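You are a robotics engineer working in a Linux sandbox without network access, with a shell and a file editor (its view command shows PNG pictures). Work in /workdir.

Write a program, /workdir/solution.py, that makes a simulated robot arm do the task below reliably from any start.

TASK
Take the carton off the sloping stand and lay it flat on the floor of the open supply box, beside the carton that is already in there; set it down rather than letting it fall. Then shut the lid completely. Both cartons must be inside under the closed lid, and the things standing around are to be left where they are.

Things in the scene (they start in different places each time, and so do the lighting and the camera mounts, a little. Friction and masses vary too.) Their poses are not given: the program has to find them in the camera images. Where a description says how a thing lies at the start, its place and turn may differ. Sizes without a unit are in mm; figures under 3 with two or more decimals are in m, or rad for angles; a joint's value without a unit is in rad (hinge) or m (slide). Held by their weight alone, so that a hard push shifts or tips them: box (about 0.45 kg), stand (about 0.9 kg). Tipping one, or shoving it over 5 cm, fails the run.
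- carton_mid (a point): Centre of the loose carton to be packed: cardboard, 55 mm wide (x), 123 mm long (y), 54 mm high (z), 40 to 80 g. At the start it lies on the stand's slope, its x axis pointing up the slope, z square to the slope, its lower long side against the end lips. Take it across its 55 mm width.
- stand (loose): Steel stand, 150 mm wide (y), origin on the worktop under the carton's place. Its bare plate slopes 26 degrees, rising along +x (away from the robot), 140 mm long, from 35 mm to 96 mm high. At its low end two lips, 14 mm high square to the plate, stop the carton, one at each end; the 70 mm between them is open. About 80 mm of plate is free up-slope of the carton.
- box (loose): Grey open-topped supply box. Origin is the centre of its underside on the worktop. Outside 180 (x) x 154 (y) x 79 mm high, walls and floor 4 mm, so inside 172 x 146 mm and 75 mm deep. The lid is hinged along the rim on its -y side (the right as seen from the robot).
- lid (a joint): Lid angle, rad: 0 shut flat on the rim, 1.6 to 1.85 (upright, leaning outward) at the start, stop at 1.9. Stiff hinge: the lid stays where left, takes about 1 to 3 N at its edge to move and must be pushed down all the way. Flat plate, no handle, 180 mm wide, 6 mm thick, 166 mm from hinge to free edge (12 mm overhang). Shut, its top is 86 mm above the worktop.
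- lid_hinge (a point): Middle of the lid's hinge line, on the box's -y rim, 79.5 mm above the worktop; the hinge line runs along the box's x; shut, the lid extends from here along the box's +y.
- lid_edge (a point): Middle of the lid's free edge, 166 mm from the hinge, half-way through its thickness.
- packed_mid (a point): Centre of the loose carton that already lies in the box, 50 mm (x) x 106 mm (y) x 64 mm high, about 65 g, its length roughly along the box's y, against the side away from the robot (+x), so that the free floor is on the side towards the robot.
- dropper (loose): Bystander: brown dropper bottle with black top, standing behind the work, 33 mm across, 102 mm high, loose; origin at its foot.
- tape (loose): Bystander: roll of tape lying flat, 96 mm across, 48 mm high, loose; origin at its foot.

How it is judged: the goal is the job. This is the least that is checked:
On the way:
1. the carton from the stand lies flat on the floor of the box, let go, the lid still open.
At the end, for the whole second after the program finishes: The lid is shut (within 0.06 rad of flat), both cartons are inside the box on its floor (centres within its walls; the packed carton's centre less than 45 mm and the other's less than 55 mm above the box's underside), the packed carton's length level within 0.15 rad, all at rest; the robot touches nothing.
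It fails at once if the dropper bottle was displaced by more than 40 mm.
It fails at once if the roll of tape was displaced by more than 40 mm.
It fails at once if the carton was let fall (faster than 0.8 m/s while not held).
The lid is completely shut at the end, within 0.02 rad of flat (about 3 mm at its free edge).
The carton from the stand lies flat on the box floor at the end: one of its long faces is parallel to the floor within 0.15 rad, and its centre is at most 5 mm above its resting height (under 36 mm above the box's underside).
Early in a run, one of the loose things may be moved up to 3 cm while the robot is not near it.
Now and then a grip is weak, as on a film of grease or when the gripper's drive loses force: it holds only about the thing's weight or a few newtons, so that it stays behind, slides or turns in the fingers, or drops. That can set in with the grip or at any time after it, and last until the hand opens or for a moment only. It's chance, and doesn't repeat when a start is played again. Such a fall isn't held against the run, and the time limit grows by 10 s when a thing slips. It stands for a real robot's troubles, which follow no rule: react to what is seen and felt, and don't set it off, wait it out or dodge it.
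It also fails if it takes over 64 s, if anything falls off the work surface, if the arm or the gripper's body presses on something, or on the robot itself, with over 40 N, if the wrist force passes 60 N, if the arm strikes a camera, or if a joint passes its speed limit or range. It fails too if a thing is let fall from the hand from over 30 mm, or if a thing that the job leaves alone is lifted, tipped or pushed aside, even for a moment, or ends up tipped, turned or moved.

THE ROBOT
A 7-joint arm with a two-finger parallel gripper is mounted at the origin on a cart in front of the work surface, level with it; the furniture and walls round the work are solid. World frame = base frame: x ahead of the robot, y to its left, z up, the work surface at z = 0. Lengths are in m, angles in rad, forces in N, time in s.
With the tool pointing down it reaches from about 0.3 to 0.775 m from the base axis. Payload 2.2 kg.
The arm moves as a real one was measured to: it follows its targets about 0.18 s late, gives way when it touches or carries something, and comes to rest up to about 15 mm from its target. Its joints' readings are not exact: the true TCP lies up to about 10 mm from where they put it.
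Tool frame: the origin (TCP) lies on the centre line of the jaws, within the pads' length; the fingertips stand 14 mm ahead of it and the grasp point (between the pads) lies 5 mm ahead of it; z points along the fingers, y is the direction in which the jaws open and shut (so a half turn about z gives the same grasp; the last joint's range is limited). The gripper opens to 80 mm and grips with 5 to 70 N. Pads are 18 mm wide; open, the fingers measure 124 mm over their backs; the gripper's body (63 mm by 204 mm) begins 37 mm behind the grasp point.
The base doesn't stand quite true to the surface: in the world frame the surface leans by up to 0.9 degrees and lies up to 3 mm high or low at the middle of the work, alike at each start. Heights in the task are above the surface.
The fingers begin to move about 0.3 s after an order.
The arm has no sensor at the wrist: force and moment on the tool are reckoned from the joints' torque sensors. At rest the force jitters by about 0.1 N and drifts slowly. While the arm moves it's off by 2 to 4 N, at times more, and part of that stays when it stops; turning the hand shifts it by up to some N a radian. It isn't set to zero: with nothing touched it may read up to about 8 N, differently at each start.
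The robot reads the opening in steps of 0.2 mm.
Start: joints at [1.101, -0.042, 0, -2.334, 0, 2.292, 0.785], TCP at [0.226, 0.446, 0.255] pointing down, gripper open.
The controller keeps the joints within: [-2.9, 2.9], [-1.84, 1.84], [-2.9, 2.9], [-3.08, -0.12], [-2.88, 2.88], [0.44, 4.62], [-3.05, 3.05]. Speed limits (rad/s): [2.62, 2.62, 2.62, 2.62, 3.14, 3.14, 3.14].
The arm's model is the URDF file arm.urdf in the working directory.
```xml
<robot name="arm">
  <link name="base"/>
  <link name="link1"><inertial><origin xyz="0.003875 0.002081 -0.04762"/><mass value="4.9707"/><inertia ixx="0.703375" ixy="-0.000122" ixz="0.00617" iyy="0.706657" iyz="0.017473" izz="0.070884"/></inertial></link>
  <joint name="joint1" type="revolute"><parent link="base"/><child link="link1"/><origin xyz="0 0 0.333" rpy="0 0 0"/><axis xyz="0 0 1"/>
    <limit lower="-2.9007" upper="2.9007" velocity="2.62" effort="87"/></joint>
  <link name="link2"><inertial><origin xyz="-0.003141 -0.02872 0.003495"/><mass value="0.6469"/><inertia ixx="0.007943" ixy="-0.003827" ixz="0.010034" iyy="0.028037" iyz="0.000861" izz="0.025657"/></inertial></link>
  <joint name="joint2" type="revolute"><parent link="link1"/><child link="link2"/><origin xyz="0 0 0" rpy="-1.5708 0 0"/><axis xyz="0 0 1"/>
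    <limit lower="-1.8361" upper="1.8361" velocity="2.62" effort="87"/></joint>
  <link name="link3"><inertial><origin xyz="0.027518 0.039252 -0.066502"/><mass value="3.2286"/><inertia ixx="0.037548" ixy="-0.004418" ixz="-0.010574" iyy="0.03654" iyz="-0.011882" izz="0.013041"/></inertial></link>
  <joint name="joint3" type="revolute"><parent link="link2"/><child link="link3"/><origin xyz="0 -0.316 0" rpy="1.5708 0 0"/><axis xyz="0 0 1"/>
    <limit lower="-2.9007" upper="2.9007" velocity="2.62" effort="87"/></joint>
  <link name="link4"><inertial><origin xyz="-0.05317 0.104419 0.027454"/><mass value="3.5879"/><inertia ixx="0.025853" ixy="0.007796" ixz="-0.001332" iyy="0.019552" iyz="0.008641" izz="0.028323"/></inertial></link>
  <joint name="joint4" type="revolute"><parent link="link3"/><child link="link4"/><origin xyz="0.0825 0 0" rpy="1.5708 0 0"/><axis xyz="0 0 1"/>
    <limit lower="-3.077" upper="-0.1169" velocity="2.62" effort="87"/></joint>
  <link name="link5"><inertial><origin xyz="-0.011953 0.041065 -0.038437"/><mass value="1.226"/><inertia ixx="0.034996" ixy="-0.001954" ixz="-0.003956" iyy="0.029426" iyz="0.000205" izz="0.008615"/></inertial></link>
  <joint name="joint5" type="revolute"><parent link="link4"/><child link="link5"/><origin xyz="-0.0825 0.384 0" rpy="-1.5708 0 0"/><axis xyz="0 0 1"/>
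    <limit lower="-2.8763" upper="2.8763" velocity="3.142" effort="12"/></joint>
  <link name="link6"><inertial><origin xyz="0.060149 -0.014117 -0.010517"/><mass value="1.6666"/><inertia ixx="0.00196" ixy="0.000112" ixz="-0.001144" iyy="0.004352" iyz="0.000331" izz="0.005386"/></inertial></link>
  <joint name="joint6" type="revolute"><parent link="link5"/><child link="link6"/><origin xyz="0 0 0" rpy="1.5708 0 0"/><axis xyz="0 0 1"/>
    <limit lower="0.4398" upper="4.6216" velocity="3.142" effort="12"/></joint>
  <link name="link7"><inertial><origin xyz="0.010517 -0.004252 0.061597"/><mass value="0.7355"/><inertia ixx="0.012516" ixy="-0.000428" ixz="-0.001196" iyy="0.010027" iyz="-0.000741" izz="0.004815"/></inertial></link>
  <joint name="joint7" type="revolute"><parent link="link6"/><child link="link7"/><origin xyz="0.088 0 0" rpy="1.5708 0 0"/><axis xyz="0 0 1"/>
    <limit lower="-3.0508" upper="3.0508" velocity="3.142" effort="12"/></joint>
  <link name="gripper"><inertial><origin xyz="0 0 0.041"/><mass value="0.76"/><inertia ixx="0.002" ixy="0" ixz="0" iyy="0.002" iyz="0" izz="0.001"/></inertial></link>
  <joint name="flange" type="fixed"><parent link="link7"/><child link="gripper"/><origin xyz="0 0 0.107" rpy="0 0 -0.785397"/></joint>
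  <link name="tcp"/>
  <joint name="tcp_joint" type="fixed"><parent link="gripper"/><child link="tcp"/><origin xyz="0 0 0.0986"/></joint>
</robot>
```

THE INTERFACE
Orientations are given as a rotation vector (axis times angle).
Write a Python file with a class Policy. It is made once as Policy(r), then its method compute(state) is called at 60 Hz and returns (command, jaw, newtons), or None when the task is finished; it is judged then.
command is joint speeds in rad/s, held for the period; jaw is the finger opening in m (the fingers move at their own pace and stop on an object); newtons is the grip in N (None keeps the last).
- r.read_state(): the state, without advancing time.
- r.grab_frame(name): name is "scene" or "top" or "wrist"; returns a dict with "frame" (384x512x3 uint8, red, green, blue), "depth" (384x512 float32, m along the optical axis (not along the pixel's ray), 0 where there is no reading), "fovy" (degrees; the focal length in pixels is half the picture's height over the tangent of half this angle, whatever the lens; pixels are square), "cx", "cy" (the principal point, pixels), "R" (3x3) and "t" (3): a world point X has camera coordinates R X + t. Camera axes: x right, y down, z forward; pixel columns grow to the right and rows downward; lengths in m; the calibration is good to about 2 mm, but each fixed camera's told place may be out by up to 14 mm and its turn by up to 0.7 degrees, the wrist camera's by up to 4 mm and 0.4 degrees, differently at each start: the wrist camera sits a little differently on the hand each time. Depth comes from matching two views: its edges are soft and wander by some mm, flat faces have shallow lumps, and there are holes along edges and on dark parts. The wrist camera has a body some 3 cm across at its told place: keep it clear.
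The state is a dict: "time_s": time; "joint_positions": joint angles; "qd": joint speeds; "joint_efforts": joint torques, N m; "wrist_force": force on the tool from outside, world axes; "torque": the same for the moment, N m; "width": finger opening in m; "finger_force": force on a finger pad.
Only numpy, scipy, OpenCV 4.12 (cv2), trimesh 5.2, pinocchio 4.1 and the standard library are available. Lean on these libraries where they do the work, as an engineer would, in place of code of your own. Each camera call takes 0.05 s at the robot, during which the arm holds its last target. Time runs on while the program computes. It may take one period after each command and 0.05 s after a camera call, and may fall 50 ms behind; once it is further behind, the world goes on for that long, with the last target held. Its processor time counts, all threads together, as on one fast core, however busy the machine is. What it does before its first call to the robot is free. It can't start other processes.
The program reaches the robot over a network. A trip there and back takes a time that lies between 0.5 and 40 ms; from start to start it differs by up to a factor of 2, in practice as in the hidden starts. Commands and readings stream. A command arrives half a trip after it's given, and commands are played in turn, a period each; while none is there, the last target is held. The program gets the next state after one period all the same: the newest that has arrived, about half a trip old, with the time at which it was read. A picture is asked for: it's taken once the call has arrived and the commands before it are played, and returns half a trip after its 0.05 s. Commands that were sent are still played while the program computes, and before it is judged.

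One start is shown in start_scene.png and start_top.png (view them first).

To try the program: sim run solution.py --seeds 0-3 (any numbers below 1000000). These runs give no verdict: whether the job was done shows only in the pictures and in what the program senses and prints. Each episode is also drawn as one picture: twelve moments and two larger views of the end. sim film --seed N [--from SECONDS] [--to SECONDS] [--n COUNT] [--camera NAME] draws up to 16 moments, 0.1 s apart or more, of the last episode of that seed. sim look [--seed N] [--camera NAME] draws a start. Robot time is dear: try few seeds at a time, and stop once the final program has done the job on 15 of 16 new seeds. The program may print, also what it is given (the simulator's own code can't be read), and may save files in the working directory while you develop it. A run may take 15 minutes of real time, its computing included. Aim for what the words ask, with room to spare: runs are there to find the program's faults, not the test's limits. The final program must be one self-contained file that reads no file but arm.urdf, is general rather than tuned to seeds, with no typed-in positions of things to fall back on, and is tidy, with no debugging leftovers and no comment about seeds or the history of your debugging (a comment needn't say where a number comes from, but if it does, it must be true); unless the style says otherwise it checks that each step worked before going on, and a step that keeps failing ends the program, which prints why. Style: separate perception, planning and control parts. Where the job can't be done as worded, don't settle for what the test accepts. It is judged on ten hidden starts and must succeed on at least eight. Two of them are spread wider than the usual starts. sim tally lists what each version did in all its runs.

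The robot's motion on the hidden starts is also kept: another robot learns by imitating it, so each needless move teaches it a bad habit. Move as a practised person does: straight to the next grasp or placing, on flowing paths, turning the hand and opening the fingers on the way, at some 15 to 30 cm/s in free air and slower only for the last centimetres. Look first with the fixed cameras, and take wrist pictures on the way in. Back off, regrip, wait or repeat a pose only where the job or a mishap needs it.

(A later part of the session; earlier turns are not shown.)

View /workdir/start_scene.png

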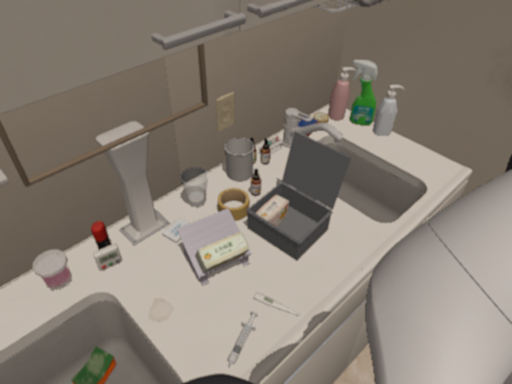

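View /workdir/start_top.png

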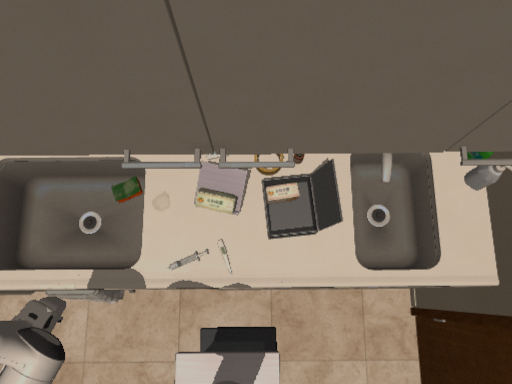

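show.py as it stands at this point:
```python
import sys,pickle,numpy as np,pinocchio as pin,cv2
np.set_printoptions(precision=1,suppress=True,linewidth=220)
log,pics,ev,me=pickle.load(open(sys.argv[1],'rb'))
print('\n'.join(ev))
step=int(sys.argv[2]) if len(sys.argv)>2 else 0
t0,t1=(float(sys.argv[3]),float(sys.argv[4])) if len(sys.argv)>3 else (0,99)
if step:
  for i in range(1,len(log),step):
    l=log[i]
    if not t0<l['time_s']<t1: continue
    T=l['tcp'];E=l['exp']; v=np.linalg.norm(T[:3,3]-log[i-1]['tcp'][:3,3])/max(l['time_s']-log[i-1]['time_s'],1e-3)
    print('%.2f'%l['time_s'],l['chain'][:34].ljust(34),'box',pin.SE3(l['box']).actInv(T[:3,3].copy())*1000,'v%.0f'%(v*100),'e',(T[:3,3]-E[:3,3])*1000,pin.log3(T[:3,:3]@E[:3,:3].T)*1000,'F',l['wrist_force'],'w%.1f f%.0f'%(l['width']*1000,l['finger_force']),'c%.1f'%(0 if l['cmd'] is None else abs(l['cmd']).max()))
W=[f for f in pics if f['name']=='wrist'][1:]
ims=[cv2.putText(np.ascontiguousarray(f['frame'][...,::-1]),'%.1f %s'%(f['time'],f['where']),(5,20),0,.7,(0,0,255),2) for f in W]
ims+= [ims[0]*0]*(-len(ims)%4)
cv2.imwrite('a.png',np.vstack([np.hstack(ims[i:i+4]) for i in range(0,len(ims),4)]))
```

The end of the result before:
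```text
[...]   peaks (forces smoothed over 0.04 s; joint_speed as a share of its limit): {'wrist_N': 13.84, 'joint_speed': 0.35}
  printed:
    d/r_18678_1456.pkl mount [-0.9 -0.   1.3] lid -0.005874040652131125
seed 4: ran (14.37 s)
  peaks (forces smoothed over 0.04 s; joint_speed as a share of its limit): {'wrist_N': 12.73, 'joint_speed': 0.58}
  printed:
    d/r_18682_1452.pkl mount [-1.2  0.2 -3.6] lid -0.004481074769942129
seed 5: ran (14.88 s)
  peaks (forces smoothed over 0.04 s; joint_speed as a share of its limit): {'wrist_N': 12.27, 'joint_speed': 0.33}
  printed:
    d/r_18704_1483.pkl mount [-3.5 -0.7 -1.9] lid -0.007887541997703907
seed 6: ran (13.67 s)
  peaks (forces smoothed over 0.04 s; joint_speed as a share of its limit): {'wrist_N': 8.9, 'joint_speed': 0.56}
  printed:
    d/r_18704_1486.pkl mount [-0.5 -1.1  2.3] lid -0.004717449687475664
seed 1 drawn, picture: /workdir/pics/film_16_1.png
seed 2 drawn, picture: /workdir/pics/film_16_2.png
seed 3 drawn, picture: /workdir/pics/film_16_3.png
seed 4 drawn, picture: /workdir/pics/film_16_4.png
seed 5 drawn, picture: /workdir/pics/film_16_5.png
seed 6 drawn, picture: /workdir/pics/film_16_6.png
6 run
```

```bash
cd /workdir; cat > summ.py <<'E'
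import sys,pickle,numpy as np,pinocchio as pin,cv2, solution as S
np.set_printoptions(precision=1,suppress=True,linewidth=220)
rows=[]
for fn in sys.argv[1:]:
    log,pics,ev,me=pickle.load(open(fn,'rb'))
    t=np.array([l['time_s'] for l in log]); T=np.array([l['tcp'] for l in log]); F=np.array([l['wrist_force'] for l in log]); ch=[l['chain'] for l in log]
    B=pin.SE3(log[-1]['box']); P=S.to_local(B,T[:,:3,3])*1000
    sd=[i for i,c in enumerate(ch) if 'set_down/press' in c]; lid=[i for i,c in enumerate(ch) if c.startswith('shut') and log[i]['width']<.002 and P[i,2]>125]
    wd=[i for i,c in enumerate(ch) if 'withdraw' in c]
    cmd=np.array([l['cmd'] for l in log[:-1]]); qd=np.array([l['qd'] for l in log])
    W=[f for f in pics if f['name']=='wrist']
    v=S.wrist_view(W[-1],T[-1,:3,:3]@me); sc,fr=S.match_rectangle(v,B*S.pose((0,.006,.0865)),np.array([.18,.166]),.04,.06)
    s='%s T%.1f cmd%.1f qd%s'%(fn[4:],t[-1],abs(cmd).max(),abs(qd).max(0))
    if sd and lid and wd:
        ins=[i for i in sd[:-4] if P[i,2]<132]
        s+=' xy dev%s Fins%s zdown%.1f Fout%s lidF%s boxshift%s'%(np.ptp(P[ins,:2],axis=0),np.ptp(F[ins],axis=0),P[sd[-1],2],np.ptp(F[wd],axis=0),np.ptp(F[lid],axis=0),B.actInv(fr.translation)*1000-[0,6,86.5])
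    print(s)
    ims=[cv2.resize(f['frame'][...,::-1],(256,192),interpolation=cv2.INTER_AREA) for f in (W[1:] if len(W)<9 else W[-7:])]; ims+=[ims[0]*0]*(7-len(ims)); rows.append(np.hstack(ims))
cv2.imwrite('b.png',np.vstack(rows))
E
python summ.py $(ls -tr d/r_*|tail -6); for f in $(ls -tr d/r_*|tail -6); do python show.py $f | cut -c1-250; echo; done
```

View /workdir/b.png

```text
18678_1456.pkl T12.9 cmd2.0 qd[0.9 0.7 0.8 0.4 0.9 0.8 1. ] xy dev[2.  1.2] Fins[1.5 1.6 1.6] zdown58.0 Fout[1.9 1.4 4.3] lidF[2.3 5.7 4.9] boxshift[1.3 1.4 0. ]
18679_1454.pkl T12.8 cmd2.0 qd[1.7 0.8 1.7 0.6 2.  0.7 1.8] xy dev[2.7 2. ] Fins[3.  1.2 1.2] zdown60.1 Fout[1.9 2.1 3.1] lidF[3.  6.2 4.5] boxshift[ 1.5 -0.   0. ]
18682_1451.pkl T13.0 cmd2.0 qd[0.7 0.7 0.5 0.4 0.6 0.7 0.8] xy dev[1.3 2.7] Fins[2.6 1.6 1.4] zdown58.8 Fout[2.9 1.7 3.3] lidF[2.5 5.3 6.2] boxshift[0.5 0.  0. ]
18682_1452.pkl T13.0 cmd2.0 qd[1.  0.6 0.8 0.6 1.7 0.6 1.8] xy dev[0.9 2. ] Fins[1.9 1.7 2.5] zdown58.5 Fout[1.9 1.5 3.5] lidF[3.5 5.6 6.9] boxshift[ 0.5 -0.7  0. ]
18704_1483.pkl T13.5 cmd2.0 qd[0.8 0.6 0.5 0.5 0.7 0.6 1. ] xy dev[1.  1.8] Fins[2.1 2.4 2.7] zdown57.9 Fout[2.4 1.6 3.2] lidF[3.1 5.7 6.5] boxshift[1. 2. 0.]
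18704_1486.pkl T12.3 cmd2.0 qd[1.3 0.6 1.2 0.4 1.5 0.8 1.7] xy dev[1.2 1.2] Fins[2.  1.9 2.2] zdown59.0 Fout[1.6 1.6 2.6] lidF[3.  5.8 6.6] boxshift[ 1.  11.3  0. ]
0.00 survey cpu299 tcp[226.5 446.1 255.5] C[626.1  33.9  74. ][   0.  -453.8 -120. ] B[ 528.1 -143.5    0. ][   0.     0.  -159.8] P[48.  1. 36.][-0.  -0.  20.2] lid1.817 HNone
1.96 approach cpu74 tcp[496.  128.6 209.7] C[629.9  30.5  82.3][  13.4 -498.1 -124.8] B[ 530.7 -145.3    8.3][   0.     0.  -159.8] P[48.  1. 36.][-0.  -0.  20.2] lid1.817 HNone
2.62 pick cpu24 tcp[582.6  38.3 169.2] C[630.1  27.7  83.3][   9.3 -502.3 -128.2] B[ 530.7 -145.3    8.3][   0.     0.  -159.8] P[48.  1. 36.][-0.  -0.  20.2] lid1.817 HNone
4.24 check_hold cpu48 tcp[611.6  29.7 129.4] C[630.1  27.7  83.3][   9.3 -502.3 -128.2] B[ 530.7 -145.3    8.3][   0.     0.  -159.8] P[48.  1. 36.][-0.  -0.  20.2] lid1.817 H[-0.4 -2.1 24.6][3140.2    8.4 1618.6]
4.98 carry cpu49 tcp[552.5 -44.3 167. ] C[630.1  27.7  83.3][   9.3 -502.3 -128.2] B[ 532.8 -149.7    9. ][  -9.2  -11.8 -171.4] P[48.  1. 36.][-0.  -0.  20.2] lid1.817 H[-0.4 -0.7 24.6][3140.2    8.5 1603.9]
5.57 carry cpu72 tcp[ 506.3 -119.7  165.5] C[630.1  27.7  83.3][   9.3 -502.3 -128.2] B[ 532.9 -152.     8.7][ -15.7  -10.  -170.9] P[50.1 -4.5 36. ][0.  0.  4.3] lid1.817 H[-0.3 -2.6 24.6][3140.3    8.  1621. ]
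8.06 withdraw cpu62 tcp[ 502.9 -145.   147.6] C[ 504.4 -146.8   40.6][  -8.1  -51.6 -191.6] B[ 532.5 -153.     8.5][ -16.   -10.  -173.6] P[50.1 -4.5 36. ][0.  0.  4.3] lid1.817 HNone
12.92 shut_lid cpu15 tcp[ 527.8 -116.9  164.3] C[ 504.4 -146.8   40.6][  -8.1  -51.6 -191.6] B[ 532.5 -153.     8.5][ -16.   -10.  -173.6] P[50.1 -4.5 36. ][0.  0.  4.3] lid-0.006 HNone

0.00 survey cpu310 tcp[226.5 446.1 255.5] C[594.2  44.3  74. ][  -0.  -453.8  120. ] B[ 592.2 -225.9    0. ][  0.    0.  -59.8] P[61.  0. 36.][ 0. -0.  0.] lid1.716 HNone
1.89 approach cpu29 tcp[464.9 126.9 216.1] C[598.3  36.   83.5][  14.9 -508.4  141.6] B[ 595.  -230.1    9.5][  0.    0.  -59.8] P[61.  0. 36.][ 0. -0.  0.] lid1.716 HNone
2.56 pick cpu28 tcp[534.5  50.  188.4] C[599.1  29.5  84.2][  -7.7 -498.3  152.2] B[ 595.  -230.1    9.5][  0.    0.  -59.8] P[61.  0. 36.][ 0. -0.  0.] lid1.716 HNone
4.16 check_hold cpu40 tcp[580.7  24.5 130.3] C[599.1  29.5  84.2][  -7.7 -498.3  152.2] B[ 595.  -230.1    9.5][  0.    0.  -59.8] P[61.  0. 36.][ 0. -0.  0.] lid1.716 H[-1.8  0.3 26.4][3129.9    9.7 1572.8]
5.15 carry cpu49 tcp[ 578.7 -109.9  170.9] C[599.1  29.5  84.2][  -7.7 -498.3  152.2] B[ 591.  -236.4   10.6][-18.4  -9.9 -50.2] P[61.  0. 36.][ 0. -0.  0.] lid1.716 H[-2.2 -0.1 26.5][3130.4    9.1 1592.7]
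5.73 carry cpu62 tcp[ 570.7 -206.5  169.7] C[599.1  29.5  84.2][  -7.7 -498.3  152.2] B[ 590.9 -236.2    9. ][-22.4  -7.9 -50.4] P[51.5 -8.5 36. ][ 0.  -0.   2.4] lid1.716 H[-1.7 -0.1 26.5][3130.5    9.9 1571.3]
8.19 withdraw cpu58 tcp[ 562.8 -228.1  148.4] C[ 562.6 -234.5   41.1][-16.  -46.5 -52.4] B[ 590.6 -237.     8.8][-22.5  -7.7 -47.4] P[51.5 -8.5 36. ][ 0.  -0.   2.4] lid1.716 HNone
12.81 shut_lid cpu12 tcp[ 581.9 -198.7  165.1] C[ 562.6 -234.5   41.1][-16.  -46.5 -52.4] B[ 590.6 -237.     8.8][-22.5  -7.7 -47.4] P[51.5 -8.5 36. ][ 0.  -0.   2.4] lid-0.005 HNone

0.00 survey cpu201 tcp[226.5 446.1 255.5] C[621.2 154.4  74. ][   0.  -453.8 -120. ] B[ 490.6 -210.1    0. ][   0.     0.  -236.1] P[43.3 -0.8 36. ][ 0.  0. 94.] lid1.753 HNone
1.64 approach cpu34 tcp[478.6 236.2 207.8] C[633.5 152.9  82.5][  16.9 -513.3  -86.3] B[ 499.2 -210.8    8.5][   0.     0.  -236.1] P[43.3 -0.8 36. ][ 0.  0. 94.] lid1.753 HNone
2.33 pick cpu47 tcp[583.7 158.8 166.8] C[633.3 151.6  82.5][  17.9 -504.5  -85.7] B[ 499.2 -210.8    8.5][   0.     0.  -236.1] P[43.3 -0.8 36. ][ 0.  0. 94.] lid1.753 HNone
3.92 check_hold cpu36 tcp[614.5 153.  127.7] C[633.3 151.6  82.5][  17.9 -504.5  -85.7] B[ 499.2 -210.8    8.5][   0.     0.  -236.1] P[43.3 -0.8 36. ][ 0.  0. 94.] lid1.753 H[-0.6  0.1 25.4][3138.1    6.4 1564.8]
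5.58 carry cpu65 tcp[505.3 -94.7 168.8] C[633.3 151.6  82.5][  17.9 -504.5  -85.7] B[ 502.1 -224.8   10.2][  -9.8  -17.8 -224.1] P[43.3 -0.8 36. ][ 0.  0. 94.] lid1.753 H[-1.6  0.2 25.4][3138.5    7.  1566. ]
6.22 carry cpu61 tcp[ 471.6 -191.2  167.5] C[633.3 151.6  82.5][  17.9 -504.5  -85.7] B[ 502.1 -226.    10.1][ -17.4  -15.9 -227.5] P[47.4 -4.7 36. ][ 0.  -0.   1.3] lid1.753 H[-1.1  0.  25.4][3138.7    7.4 1570.6]
8.71 withdraw cpu36 tcp[ 471.3 -214.1  150.2] C[ 473.1 -219.2   41.5][ -10.4  -57.6 -224.6] B[ 501.9 -227.1    9.7][ -17.4  -15.8 -228. ] P[47.4 -4.7 36. ][ 0.  -0.   1.3] lid1.753 HNone
13.04 shut_lid cpu18 tcp[ 496.9 -189.7  165.4] C[ 473.1 -219.2   41.5][ -10.4  -57.6 -224.6] B[ 501.9 -227.1    9.7][ -17.4  -15.8 -228. ] P[47.4 -4.7 36. ][ 0.  -0.   1.3] lid-0.007 HNone

0.00 survey cpu395 tcp[226.5 446.1 255.5] C[549.2  90.9  74. ][   0.  -453.8 -120. ] B[ 617.6 -236.     0. ][   0.     0.  -166.6] P[50.  -0.6 36. ][ 0.  -0.  83.1] lid1.671 HNone
1.62 approach cpu40 tcp[423.  188.2 215.1] C[565.5 101.2  81.9][  14.1 -503.1 -185.1] B[ 629.  -230.9    7.9][   0.     0.  -166.6] P[50.  -0.6 36. ][ 0.  -0.  83.1] lid1.671 HNone
2.33 pick cpu42 tcp[520.1 108.5 167.3] C[563.7  99.7  81.4][  12.4 -491.5 -179. ] B[ 629.  -230.9    7.9][   0.     0.  -166.6] P[50.  -0.6 36. ][ 0.  -0.  83.1] lid1.671 HNone
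3.93 check_hold cpu46 tcp[545.1 103.4 126.5] C[563.7  99.7  81.4][  12.4 -491.5 -179. ] B[ 629.  -230.9    7.9][   0.     0.  -166.6] P[50.  -0.6 36. ][ 0.  -0.  83.1] lid1.671 H[ 0.1  0.  24.6][-3141.1    -0.1  1566.1]
5.37 carry cpu32 tcp[ 593.2 -115.8  167.3] C[563.7  99.7  81.4][  12.4 -491.5 -179. ] B[ 630.7 -241.5   10. ][ -14.   -13.  -162.7] P[50.  -0.6 36. ][ 0.  -0.  83.1] lid1.671 H[ 0.1  0.  24.6][-3141.1    -0.1  1566.1]
5.99 carry cpu43 tcp[ 601.9 -213.1  167. ] C[563.7  99.7  81.4][  12.4 -491.5 -179. ] B[ 629.9 -242.4    8.6][ -19.3  -11.7 -167.4] P[50.4 -4.6 36. ][-0.   0.  50.5] lid1.671 H[ 0.1  0.  24.6][-3141.1    -0.1  1566.1]
8.47 withdraw cpu29 tcp[ 599.3 -236.1  146.3] C[ 600.4 -238.7   40.7][ -13.4  -53.1 -164.9] B[ 629.4 -243.5    8.4][ -20.   -11.5 -162.8] P[50.4 -4.6 36. ][-0.   0.  50.5] lid1.671 HNone
13.02 shut_lid cpu14 tcp[ 623.6 -208.   163.7] C[ 600.4 -238.7   40.7][ -13.4  -53.1 -164.9] B[ 629.4 -243.5    8.4][ -20.   -11.5 -162.8] P[50.4 -4.6 36. ][-0.   0.  50.5] lid-0.004 HNone

0.00 survey cpu238 tcp[226.5 446.1 255.5] C[625.3 120.6  74. ][   0.  -453.8 -240.1] B[ 563.9 -256.     0. ][   0.     0.  -229.8] P[49.2 -3.7 36. ][-0.   0.  84.2] lid1.800 HNone
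1.71 approach cpu33 tcp[484.  214.9 206.5] C[627.9 133.3  82. ][  24.7 -501.4 -253. ] B[ 565.7 -249.6    8. ][   0.     0.  -229.8] P[49.2 -3.7 36. ][-0.   0.  84.2] lid1.800 HNone
2.33 pick cpu25 tcp[581.1 144.3 169.1] C[628.3 132.3  82.3][  17.5 -499.6 -240.1] B[ 565.7 -249.6    8. ][   0.     0.  -229.8] P[49.2 -3.7 36. ][-0.   0.  84.2] lid1.800 HNone
3.98 check_hold cpu34 tcp[610.2 136.3 129.2] C[628.3 132.3  82.3][  17.5 -499.6 -240.1] B[ 565.7 -249.6    8. ][   0.     0.  -229.8] P[49.2 -3.7 36. ][-0.   0.  84.2] lid1.800 H[-1.3 -1.9 24.6][3138.5    6.9 1627.6]
5.60 carry cpu39 tcp[ 559.1 -127.9  170.6] C[628.3 132.3  82.3][  17.5 -499.6 -240.1] B[ 563.6 -260.2   10.6][ -11.6  -15.4 -214. ] P[49.2 -3.7 36. ][-0.   0.  84.2] lid1.800 H[-1.6 -4.  24.7][3138.9    6.8 1672.2]
6.23 carry cpu36 tcp[ 537.8 -227.7  167.4] C[628.3 132.3  82.3][  17.5 -499.6 -240.1] B[ 562.9 -260.     9.8][ -17.   -14.  -239.2] P[48.2 -4.2 36. ][-0.   0.  45.1] lid1.800 H[-1.6 -4.  24.7][3138.9    6.8 1672.2]
8.74 withdraw cpu35 tcp[ 532.6 -249.   148. ] C[ 534.3 -253.2   41.5][ -11.6  -54.  -240.4] B[ 562.6 -260.9    9.6][ -17.9  -13.7 -234.4] P[48.2 -4.2 36. ][-0.   0.  45.1] lid1.800 HNone
13.52 shut_lid cpu14 tcp[ 559.2 -223.8  165.4] C[ 534.3 -253.2   41.5][ -11.6  -54.  -240.4] B[ 562.6 -260.9    9.6][ -17.9  -13.7 -234.4] P[48.2 -4.2 36. ][-0.   0.  45.1] lid-0.008 HNone

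0.00 survey cpu161 tcp[226.5 446.1 255.5] C[599.2  97.2  74. ][   0.  -453.8 -180. ] B[ 534.2 -137.2    0. ][  0.    0.  -56.9] P[61.  0. 36.][ 0. -0.  0.] lid1.802 HNone
1.71 approach cpu24 tcp[464.4 193.3 208.7] C[592.8  89.3  81.1][   7.4 -504.1  -82.6] B[ 529.7 -141.1    7.1][  0.    0.  -56.9] P[61.  0. 36.][ 0. -0.  0.] lid1.802 HNone
2.38 pick cpu27 tcp[545.8  96.2 166. ] C[591.8  87.9  82. ][  16.1 -498.1  -96.8] B[ 529.7 -141.1    7.1][  0.    0.  -56.9] P[61.  0. 36.][ 0. -0.  0.] lid1.802 HNone
3.98 check_hold cpu19 tcp[572.8  90.  126.5] C[591.8  87.9  82. ][  16.1 -498.1  -96.8] B[ 529.7 -141.1    7.1][  0.    0.  -56.9] P[61.  0. 36.][ 0. -0.  0.] lid1.802 H[-1.2 -0.2 25.1][3139.5    5.  1541.6]
4.92 carry cpu44 tcp[531.9 -32.6 168. ] C[591.8  87.9  82. ][  16.1 -498.1  -96.8] B[ 528.5 -142.8    8.6][-10.9 -11.6 -85.8] P[61.  0. 36.][ 0. -0.  0.] lid1.802 H[-1.2  0.  25.2][3140.3    5.1 1538.5]
5.47 carry cpu35 tcp[ 506.6 -116.1  166.2] C[591.8  87.9  82. ][  16.1 -498.1  -96.8] B[ 528.7 -144.4    8.1][-16.5 -10.  -85.6] P[61.  0. 36.][ 0. -0.  0.] lid1.802 H[-1.2  0.1 25.2][3139.8    5.6 1559.9]
7.94 withdraw cpu52 tcp[ 504.3 -138.9  148.5] C[ 505.7 -142.7   40.3][ -9.8 -49.2 -78.8] B[ 528.3 -145.8    8. ][-17.1  -9.6 -84.9] P[61.  0. 36.][ 0. -0.  0.] lid1.802 HNone
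12.32 shut_lid cpu15 tcp[ 518.8 -110.7  164. ] C[ 505.7 -142.7   40.3][ -9.8 -49.2 -78.8] B[ 528.3 -145.8    8. ][-17.1  -9.6 -84.9] P[61.  0. 36.][ 0. -0.  0.] lid-0.005 HNone
```

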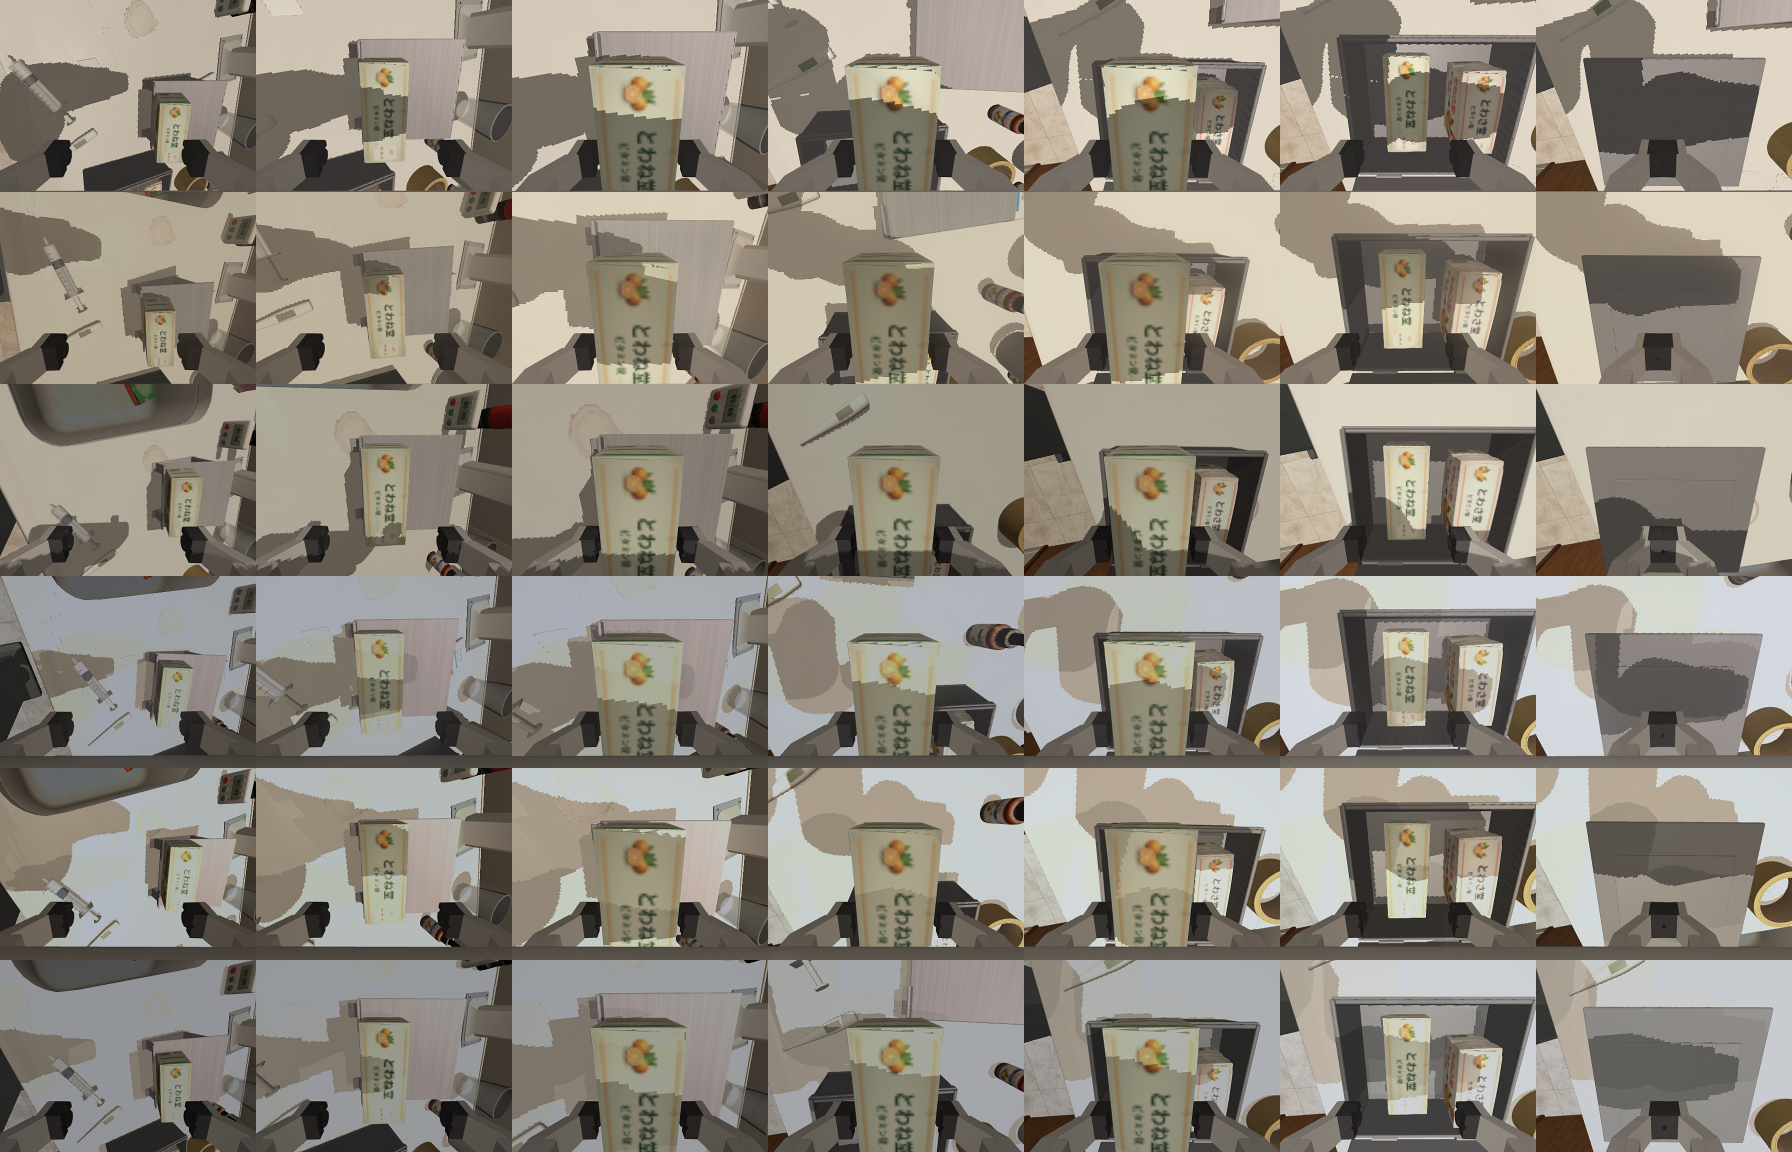

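```bash
cd /workdir; python - <<'E'
import pickle,numpy as np
np.set_printoptions(precision=2,suppress=True,linewidth=200)
log=pickle.load(open('d/r_18679_1454.pkl','rb'))[0]
for l in log[60:420:5]: print('%.2f'%l['time_s'],l['chain'][:24].ljust(24),l['joint_positions'],l['cmd'])
E
python show.py d/r_18704_1486.pkl 3 9.2 10.9 | tail -34; sim film --seed 6 --from 10.0 --to 11.5 --n 12 --camera scene
```

```text
1.11 pack/approach/move/wait  [ 0.9  -0.2  -0.15 -2.6  -0.29  2.52  0.41] [-0.46  0.01 -0.26 -0.17 -0.44  0.48 -0.64]
1.19 pack/approach/move/wait  [ 0.87 -0.21 -0.17 -2.62 -0.33  2.56  0.36] [-0.47  0.07 -0.27 -0.13 -0.41  0.52 -0.67]
1.27 pack/approach/move/wait  [ 0.83 -0.21 -0.19 -2.64 -0.36  2.6   0.31] [-0.46  0.41 -0.26  0.07 -0.37  0.59 -0.68]
1.36 pack/approach/move/wait  [ 0.79 -0.21 -0.21 -2.66 -0.4   2.64  0.25] [-0.46  0.23 -0.28 -0.02 -0.32  0.6  -0.74]
1.44 pack/approach/move/wait  [ 0.76 -0.21 -0.24 -2.67 -0.43  2.68  0.2 ] [-0.44  0.29 -0.3   0.03 -0.24  0.65 -0.79]
1.52 pack/approach/move/wait  [ 0.72 -0.2  -0.26 -2.68 -0.46  2.73  0.14] [-0.4   0.35 -0.32  0.07 -0.13  0.67 -0.87]
1.61 pack/approach/move/wait  [ 0.68 -0.19 -0.28 -2.68 -0.48  2.78  0.07] [-0.28  0.63 -0.32  0.48  0.05  0.46 -0.98]
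1.69 pack/approach/move/wait  [ 0.65 -0.17 -0.31 -2.68 -0.5   2.83  0.01] [-0.18  0.44 -0.36  0.16  0.94  0.65 -1.47]
1.77 pack/approach/move/wait  [ 0.62 -0.15 -0.33 -2.68 -0.5   2.88 -0.07] [ 0.02  0.5  -0.45  0.2   0.88  0.64 -1.54]
1.86 pack/approach/move/wait  [ 0.59 -0.12 -0.36 -2.68 -0.49  2.94 -0.16] [ 0.49  0.49 -0.54  0.25  1.89  0.36 -2.  ]
1.99 pack/pick/move/wait      [ 0.58 -0.06 -0.42 -2.66 -0.38  3.02 -0.35] [ 0.09  0.37 -0.15  0.21  2.    0.1  -1.63]
2.08 pack/pick/move/wait      [ 0.58 -0.03 -0.44 -2.64 -0.29  3.05 -0.45] [-0.47  0.27  0.63  0.18  2.    0.09 -1.84]
2.16 pack/pick/move/wait      [ 0.59 -0.   -0.45 -2.63 -0.17  3.06 -0.57] [-0.74  0.28  0.84  0.22  2.    0.15 -1.98]
2.24 pack/pick/move/wait      [ 0.59  0.02 -0.44 -2.62 -0.02  3.07 -0.71] [-1.18  0.37  1.28  0.34  1.99  0.19 -2.  ]
2.33 pack/pick/move/wait      [ 0.56  0.04 -0.41 -2.6   0.15  3.08 -0.86] [-1.57  0.52  1.64  0.5   1.92  0.21 -2.  ]
2.41 pack/pick/move/wait      [ 0.5   0.06 -0.33 -2.58  0.31  3.1  -1.01] [-1.76  0.74  1.79  0.68  1.8   0.26 -2.  ]
2.49 pack/pick/move/wait      [ 0.41  0.09 -0.23 -2.55  0.47  3.11 -1.16] [-1.95  1.12  1.96  0.93  1.61  0.46 -2.  ]
2.62 pack/pick/move/wait      [ 0.21  0.17 -0.02 -2.49  0.71  3.15 -1.4 ] [-1.72 -0.04  2.   -0.04  0.94  0.9  -1.39]
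2.71 pack/pick/move/wait      [ 0.09  0.23  0.1  -2.44  0.82  3.17 -1.54] [-0.1   0.33  0.03  0.13 -0.27  0.23  0.24]
2.79 pack/pick/move/wait      [-0.01  0.29  0.21 -2.4   0.88  3.22 -1.65] [ 0.1   0.3  -0.36  0.03 -1.77  0.02  0.98]
2.88 pack/pick/move/wait      [-0.08  0.34  0.27 -2.37  0.9   3.25 -1.7 ] [ 0.51  0.26 -0.54  0.18 -0.42  0.    1.4 ]
2.96 pack/pick/move/wait      [-0.11  0.38  0.29 -2.35  0.89  3.27 -1.71] [ 0.28  0.21 -0.26  0.18 -0.08  0.03  0.09]
3.04 pack/pick/wait           [-0.11  0.41  0.29 -2.33  0.88  3.27 -1.7 ] [ 0.04  0.08 -0.03  0.05 -0.02  0.04  0.01]
3.12 pack/pick/wait           [-0.1   0.43  0.28 -2.31  0.87  3.27 -1.7 ] [-0.08  0.04  0.08 -0.02  0.02  0.04 -0.14]
3.21 pack/pick/wait           [-0.09  0.44  0.27 -2.3   0.86  3.28 -1.69] [-0.31  0.06  0.3   0.01  0.26  0.05 -0.52]
3.29 pack/pick/wait           [-0.09  0.45  0.27 -2.29  0.86  3.28 -1.69] [-0.1   0.05  0.06  0.02  0.1  -0.01 -0.11]
3.38 pack/pick/wait           [-0.09  0.46  0.27 -2.29  0.86  3.29 -1.69] [ 0.02  0.05 -0.04  0.04 -0.03 -0.01  0.  ]
3.46 pack/pick/wait           [-0.09  0.46  0.27 -2.29  0.86  3.29 -1.69] [ 0.02  0.04 -0.03  0.03 -0.05  0.    0.02]
3.54 pack/pick/wait           [-0.09  0.46  0.27 -2.29  0.86  3.29 -1.69] [ 0.02  0.01 -0.02  0.01 -0.03  0.    0.02]
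3.62 pack/lift/move/wait      [-0.09  0.46  0.27 -2.29  0.86  3.29 -1.69] [ 0.01  0.01 -0.01  0.01 -0.02 -0.    0.  ]
3.71 pack/lift/move/wait      [-0.09  0.46  0.27 -2.29  0.86  3.29 -1.69] [ 0.13 -0.19 -0.13 -0.13 -0.03 -0.09  0.13]
3.79 pack/lift/move/wait      [-0.09  0.46  0.27 -2.29  0.86  3.29 -1.69] [ 0.2  -0.74 -0.21 -0.68 -0.21 -0.26  0.68]
3.88 pack/lift/move/wait      [-0.09  0.46  0.27 -2.29  0.86  3.29 -1.69] [ 0.33 -0.6  -0.35 -0.42 -0.17 -0.26  0.28]
3.96 pack/lift/move/wait      [-0.09  0.46  0.27 -2.29  0.86  3.29 -1.69] [ 0.82 -0.64 -0.86 -0.31 -0.19 -0.47  0.43]
4.04 pack/check_hold/wait     [-0.07  0.44  0.25 -2.31  0.86  3.28 -1.69] [ 1.15 -0.56 -1.29 -0.2  -0.5  -0.6   0.73]
4.12 pack/check_hold/wait     [-0.03  0.4   0.2  -2.32  0.84  3.26 -1.66] [ 0.99 -0.3  -1.25 -0.05 -0.82 -0.53  0.88]
4.27 pack/carry/move/wait     [ 0.09  0.32  0.07 -2.35  0.78  3.18 -1.58] [ 0.33 -0.23 -0.74  0.07 -0.67 -0.54  0.53]
4.35 pack/carry/move/wait     [ 0.14  0.29  0.01 -2.37  0.75  3.15 -1.54] [ 0.39  0.25 -0.95  0.43 -0.97 -0.82  0.87]
4.43 pack/carry/move/wait     [ 0.18  0.27 -0.06 -2.37  0.69  3.11 -1.48] [ 0.14  0.11 -0.62  0.28 -0.82 -0.79  0.68]
4.52 pack/carry/move/wait     [ 0.22  0.26 -0.13 -2.37  0.62  3.06 -1.42] [-0.07  0.2  -0.36  0.37 -0.6  -0.67  0.41]
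4.60 pack/carry/move/wait     [ 0.24  0.26 -0.19 -2.36  0.55  3.   -1.36] [-0.71  0.1   0.13  0.4  -0.52 -0.77  0.19]
4.68 pack/carry/move/wait     [ 0.25  0.26 -0.24 -2.34  0.49  2.94 -1.32] [-0.19  0.12 -0.21  0.37 -0.41 -0.7   0.22]
4.77 pack/carry/move/wait     [ 0.24  0.26 -0.27 -2.32  0.45  2.88 -1.29] [-0.21  0.15 -0.2   0.39 -0.4  -0.73  0.2 ]
4.85 pack/carry/move/wait     [ 0.24  0.27 -0.3  -2.3   0.41  2.82 -1.26] [-0.24  0.18 -0.17  0.42 -0.37 -0.75  0.18]
4.93 pack/carry/move/wait     [ 0.22  0.28 -0.32 -2.27  0.37  2.76 -1.24] [-0.27  0.21 -0.14  0.46 -0.32 -0.75  0.14]
5.02 pack/carry/move/wait     [ 0.21  0.29 -0.34 -2.24  0.34  2.71 -1.23] [-0.29  0.25 -0.11  0.5  -0.27 -0.75  0.11]
5.10 pack/carry/move/wait     [ 0.19  0.3  -0.35 -2.2   0.31  2.65 -1.21] [-0.3   0.28 -0.08  0.54 -0.23 -0.75  0.08]
5.23 pack/carry/move/wait     [ 0.15  0.33 -0.37 -2.14  0.27  2.55 -1.19] [-0.4   0.12 -0.08  0.35 -0.07 -0.47 -0.19]
5.32 pack/carry/move/wait     [ 0.13  0.35 -0.38 -2.11  0.26  2.5  -1.19] [-0.27  0.23 -0.02  0.44 -0.2  -0.62  0.06]
5.40 pack/carry/move/wait     [ 0.11  0.36 -0.38 -2.08  0.25  2.46 -1.19] [-0.29 -0.02 -0.    0.03  0.02 -0.1  -1.12]
5.48 pack/carry/move/wait     [ 0.09  0.38 -0.39 -2.05  0.23  2.42 -1.19] [-0.35 -0.06  0.14 -0.12 -0.04  0.28 -0.36]
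5.57 pack/carry/move/wait     [ 0.07  0.39 -0.39 -2.03  0.22  2.4  -1.19] [-0.26  0.1   0.13 -0.16 -0.    0.69 -0.26]
5.65 pack/carry/arrive/wait   [ 0.05  0.4  -0.39 -2.02  0.21  2.39 -1.21] [-0.21  0.25  0.06  0.09  0.33  0.14 -0.23]
5.73 pack/carry/move/wait     [ 0.03  0.4  -0.39 -2.01  0.21  2.4  -1.23] [-0.17  0.13  0.07  0.07  0.19  0.05 -0.1 ]
5.88 pack/set_down/press/move [-0.    0.42 -0.38 -2.01  0.21  2.42 -1.26] [-0.06  0.05  0.04  0.    0.04  0.03  0.02]
5.96 pack/set_down/press/move [-0.02  0.43 -0.38 -2.01  0.21  2.42 -1.26] [ 0.02 -0.09  0.05 -0.37 -0.2   0.33  0.38]
6.04 pack/set_down/press/move [-0.02  0.43 -0.37 -2.01  0.22  2.43 -1.26] [-0.08  0.18  0.08 -0.11  0.08  0.28 -0.18]
6.12 pack/set_down/press/move [-0.03  0.44 -0.37 -2.01  0.22  2.44 -1.26] [-0.15  0.26  0.13  0.06  0.21  0.17 -0.32]
6.21 pack/set_down/press/move [-0.03  0.45 -0.36 -2.01  0.22  2.45 -1.26] [-0.18  0.5   0.15  0.5   0.1  -0.11 -0.08]
6.29 pack/set_down/press/move [-0.04  0.46 -0.35 -2.02  0.22  2.47 -1.27] [-0.14  0.28  0.14  0.1   0.06  0.16 -0.05]
6.38 pack/set_down/press/move [-0.05  0.48 -0.34 -2.02  0.23  2.48 -1.27] [-0.12  0.25  0.13  0.05  0.05  0.21 -0.02]
6.46 pack/set_down/press/move [-0.06  0.5  -0.33 -2.02  0.24  2.5  -1.28] [-0.11  0.24  0.13  0.06  0.05  0.21 -0.02]
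6.54 pack/set_down/press/move [-0.07  0.52 -0.32 -2.01  0.24  2.51 -1.28] [-0.1   0.15  0.12  0.03  0.05  0.16 -0.02]
6.62 pack/set_down/press/move [-0.08  0.54 -0.31 -2.01  0.25  2.53 -1.28] [-0.05  0.04  0.07 -0.03  0.02  0.09  0.01]
6.71 pack/set_down/press/move [-0.09  0.56 -0.3  -2.    0.25  2.55 -1.29] [-0.01  0.05  0.03 -0.03 -0.03  0.06  0.08]
6.79 pack/set_down/press/move [-0.1   0.58 -0.29 -2.    0.25  2.56 -1.29] [-0.01  0.09  0.02 -0.01 -0.04  0.07  0.01]
6.88 pack/set_down/press/move [-0.1   0.58 -0.28 -2.    0.25  2.57 -1.29] [-0.03  0.1   0.03  0.03  0.05  0.06 -0.06]
6.96 pack/set_down/press/wait [-0.1   0.59 -0.28 -2.    0.25  2.57 -1.29] [-0.04  0.1   0.04  0.04  0.06  0.05 -0.06]
7.04 pack/set_down/press/wait [-0.1   0.59 -0.28 -2.    0.25  2.58 -1.29] [-0.03  0.06  0.03  0.03  0.03  0.04 -0.04]
7.12 pack/set_down/let_go/wai [-0.11  0.6  -0.28 -2.    0.26  2.58 -1.29] [-0.   -0.04  0.01 -0.03 -0.03  0.    0.04]
7.21 pack/set_down/let_go/wai [-0.11  0.6  -0.27 -2.    0.26  2.58 -1.29] [ 0.12 -0.12 -0.08 -0.13 -0.32 -0.    0.43]
7.29 pack/set_down/let_go/wai [-0.11  0.6  -0.27 -2.    0.26  2.58 -1.29] [ 0.18 -0.51 -0.13 -0.56 -0.27  0.03  0.32]
9.24 shut_lid/move/wait                 box [  -9.5 -145.3  264.1] v15 e [ 0.1 -1.6 -2.7] [-1.2  3.8  3. ] F [-2.   0.3  1.5] w0.4 f0 c1.3
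9.29 shut_lid/move/wait                 box [  -9.1 -147.8  257.4] v14 e [ 0.5 -1.6 -2.5] [-3.8 -0.   2.7] F [-1.2  0.1  1.4] w0.4 f0 c0.3
9.34 shut_lid/move/wait                 box [  -8.9 -148.4  250.7] v13 e [ 0.8 -1.5 -2.3] [-6.4 -4.   2. ] F [-1.4  0.1  0. ] w0.4 f0 c0.2
9.39 shut_lid/move/wait                 box [  -9.  -147.3  245. ] v11 e [ 0.7 -1.1 -2.1] [-8.1 -7.3  0.9] F [-1.4 -0.4 -0.4] w0.4 f0 c0.3
9.44 shut_lid/move/wait                 box [  -9.5 -144.7  241. ] v9 e [ 0.3 -0.5 -1.7] [-8.6 -9.3 -0.6] F [-1.7 -0.  -0.2] w0.4 f0 c0.5
9.49 shut_lid/move/wait                 box [  -9.8 -141.   238.6] v9 e [ 0.1  0.2 -1.2] [-8.2 -9.9 -1.5] F [-1.6 -0.1 -0.4] w0.4 f0 c0.2
9.54 shut_lid/move/wait                 box [ -10.1 -136.3  237.5] v10 e [-0.2  1.  -0.9] [-6.3 -8.3 -1.9] F [-1.8  0.5  0.5] w0.4 f0 c0.2
9.59 shut_lid/move/wait                 box [ -10.1 -131.2  237.3] v10 e [-0.   1.7 -0.5] [-4.7 -7.2 -2. ] F [-1.8 -0.7  2. ] w0.4 f1 c0.2
9.64 shut_lid/move/wait                 box [  -9.6 -126.7  238. ] v9 e [0.4 1.4 0.4] [-4.3 -7.6 -2.4] F [-1.6 -0.7  1.3] w0.4 f1 c0.2
9.69 shut_lid/move/wait                 box [  -9.4 -122.4  238.8] v9 e [0.6 0.7 1.1] [-4.  -8.1 -2.8] F [-2.2 -0.3  0.5] w0.4 f1 c0.3
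9.74 shut_lid/move/wait                 box [  -9.3 -117.9  239.2] v9 e [ 0.5 -0.   1.4] [-3.7 -7.5 -2.8] F [-1.9 -0.7  1.7] w0.4 f1 c0.3
9.79 shut_lid/move/wait                 box [  -9.2 -113.3  239.7] v9 e [ 0.5 -0.8  1.8] [-3.9 -6.9 -2.7] F [-2.3 -1.3  2.2] w0.4 f1 c0.3
9.84 shut_lid/move/wait                 box [  -9.2 -108.2  240. ] v11 e [ 0.5 -1.5  2.4] [-4.3 -6.3 -2.4] F [-2.  -0.8  2.3] w0.4 f1 c0.3
9.89 shut_lid/move/wait                 box [  -9.2 -102.3  240.1] v12 e [ 0.5 -1.8  2.9] [-4.5 -6.1 -2.2] F [-2.7 -0.5  2.2] w0.4 f1 c0.3
9.94 shut_lid/move/wait                 box [ -9.1 -95.7 239.5] v14 e [ 0.5 -1.6  3. ] [-4.5 -6.1 -2.1] F [-2.8  0.2  1.9] w0.4 f1 c0.3
9.99 shut_lid/move/wait                 box [ -9.1 -88.3 238.3] v15 e [ 0.5 -1.1  2.9] [-3.9 -6.1 -2.1] F [-2.3  1.   2.2] w0.4 f1 c0.3
10.04 shut_lid/move/wait                 box [ -9.2 -80.5 236.4] v16 e [ 0.6 -0.3  2.5] [-3.1 -5.9 -2.1] F [-2.1  1.9  2.5] w0.4 f1 c0.3
10.09 shut_lid/move/wait                 box [ -9.2 -72.6 233.8] v17 e [0.5 0.3 1.8] [-2.4 -5.4 -2.1] F [-2.9  1.8  3.5] w0.4 f1 c0.3
10.14 shut_lid/move/wait                 box [ -9.2 -64.7 230.8] v17 e [0.5 0.8 1.2] [-2.2 -4.7 -1.7] F [-2.6  0.7  4.2] w0.4 f1 c0.3
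10.19 shut_lid/move/wait                 box [ -9.3 -57.1 227.4] v17 e [0.5 1.  0.6] [-2.  -3.8 -1.5] F [-1.8  0.6  3.8] w0.4 f1 c0.2
10.24 shut_lid/move/wait                 box [ -9.6 -49.7 223.9] v16 e [0.2 1.2 0.4] [-1.8 -3.  -1.3] F [-1.4  0.3  3.2] w0.4 f1 c0.2
10.29 shut_lid/move/wait                 box [ -9.9 -42.5 220.4] v16 e [-0.1  1.2  0.6] [-1.7 -2.6 -1.3] F [-2.2  0.5  3. ] w0.4 f1 c0.3
10.34 shut_lid/move/wait                 box [-10.2 -35.7 216.7] v15 e [-0.4  1.2  1. ] [-1.5 -2.5 -1.3] F [-2.6  0.5  3.3] w0.4 f1 c0.3
10.39 shut_lid/move/wait                 box [-10.3 -29.2 212.7] v15 e [-0.5  1.2  1.5] [-1.3 -2.6 -1.2] F [-3.1  0.3  3.4] w0.4 f1 c0.3
10.44 shut_lid/move/wait                 box [-10.4 -23.  208.3] v15 e [-0.6  1.2  1.9] [-1.1 -2.6 -1. ] F [-2.8  0.9  3.5] w0.4 f1 c0.3
10.49 shut_lid/move/wait                 box [-10.4 -17.  203.4] v15 e [-0.6  1.2  2.1] [-1.  -2.4 -0.6] F [-1.9  1.5  3.8] w0.4 f1 c0.3
10.54 shut_lid/move/wait                 box [-10.4 -11.3 198. ] v16 e [-0.6  1.3  2. ] [-0.8 -2.1 -0.2] F [-2.1  1.7  3.7] w0.4 f1 c0.3
10.59 shut_lid/move/wait                 box [-10.3  -5.8 192.2] v16 e [-0.5  1.3  1.6] [-0.7 -1.7  0.2] F [-2.8  1.4  4. ] w0.4 f1 c0.3
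10.64 shut_lid/move/wait                 box [-10.2  -0.5 186. ] v16 e [-0.4  1.5  1.1] [-0.4 -1.1  0.5] F [-3.2  1.5  4.2] w0.4 f1 c0.3
10.69 shut_lid/move/wait                 box [-10.1   4.5 179.7] v16 e [-0.3  1.6  0.5] [-0.1 -0.4  0.7] F [-4.   2.2  4.3] w0.4 f1 c0.3
10.74 shut_lid/move/wait                 box [-10.    9.2 173.1] v16 e [-0.2  1.8 -0.1] [0.3 0.4 0.8] F [-3.7  2.8  4. ] w0.4 f1 c0.3
10.79 shut_lid/move/wait                 box [-10.   13.6 166.4] v16 e [-0.1  1.9 -0.7] [0.7 1.1 0.9] F [-3.4  2.8  3.7] w0.4 f1 c0.3
10.84 shut_lid/move/wait                 box [ -9.9  17.5 159.7] v15 e [-0.   1.9 -1.1] [1.  1.6 0.9] F [-2.1  2.7  3.6] w0.4 f1 c0.3
10.89 shut_lid/move/wait                 box [ -9.8  21.  153. ] v15 e [ 0.1  1.8 -1.4] [1.2 2.1 0.8] F [-2.9  2.6  2.9] w0.4 f1 c0.3
picture: /workdir/pics/part_0_6.png
```

View /workdir/pics/part_0_6.png

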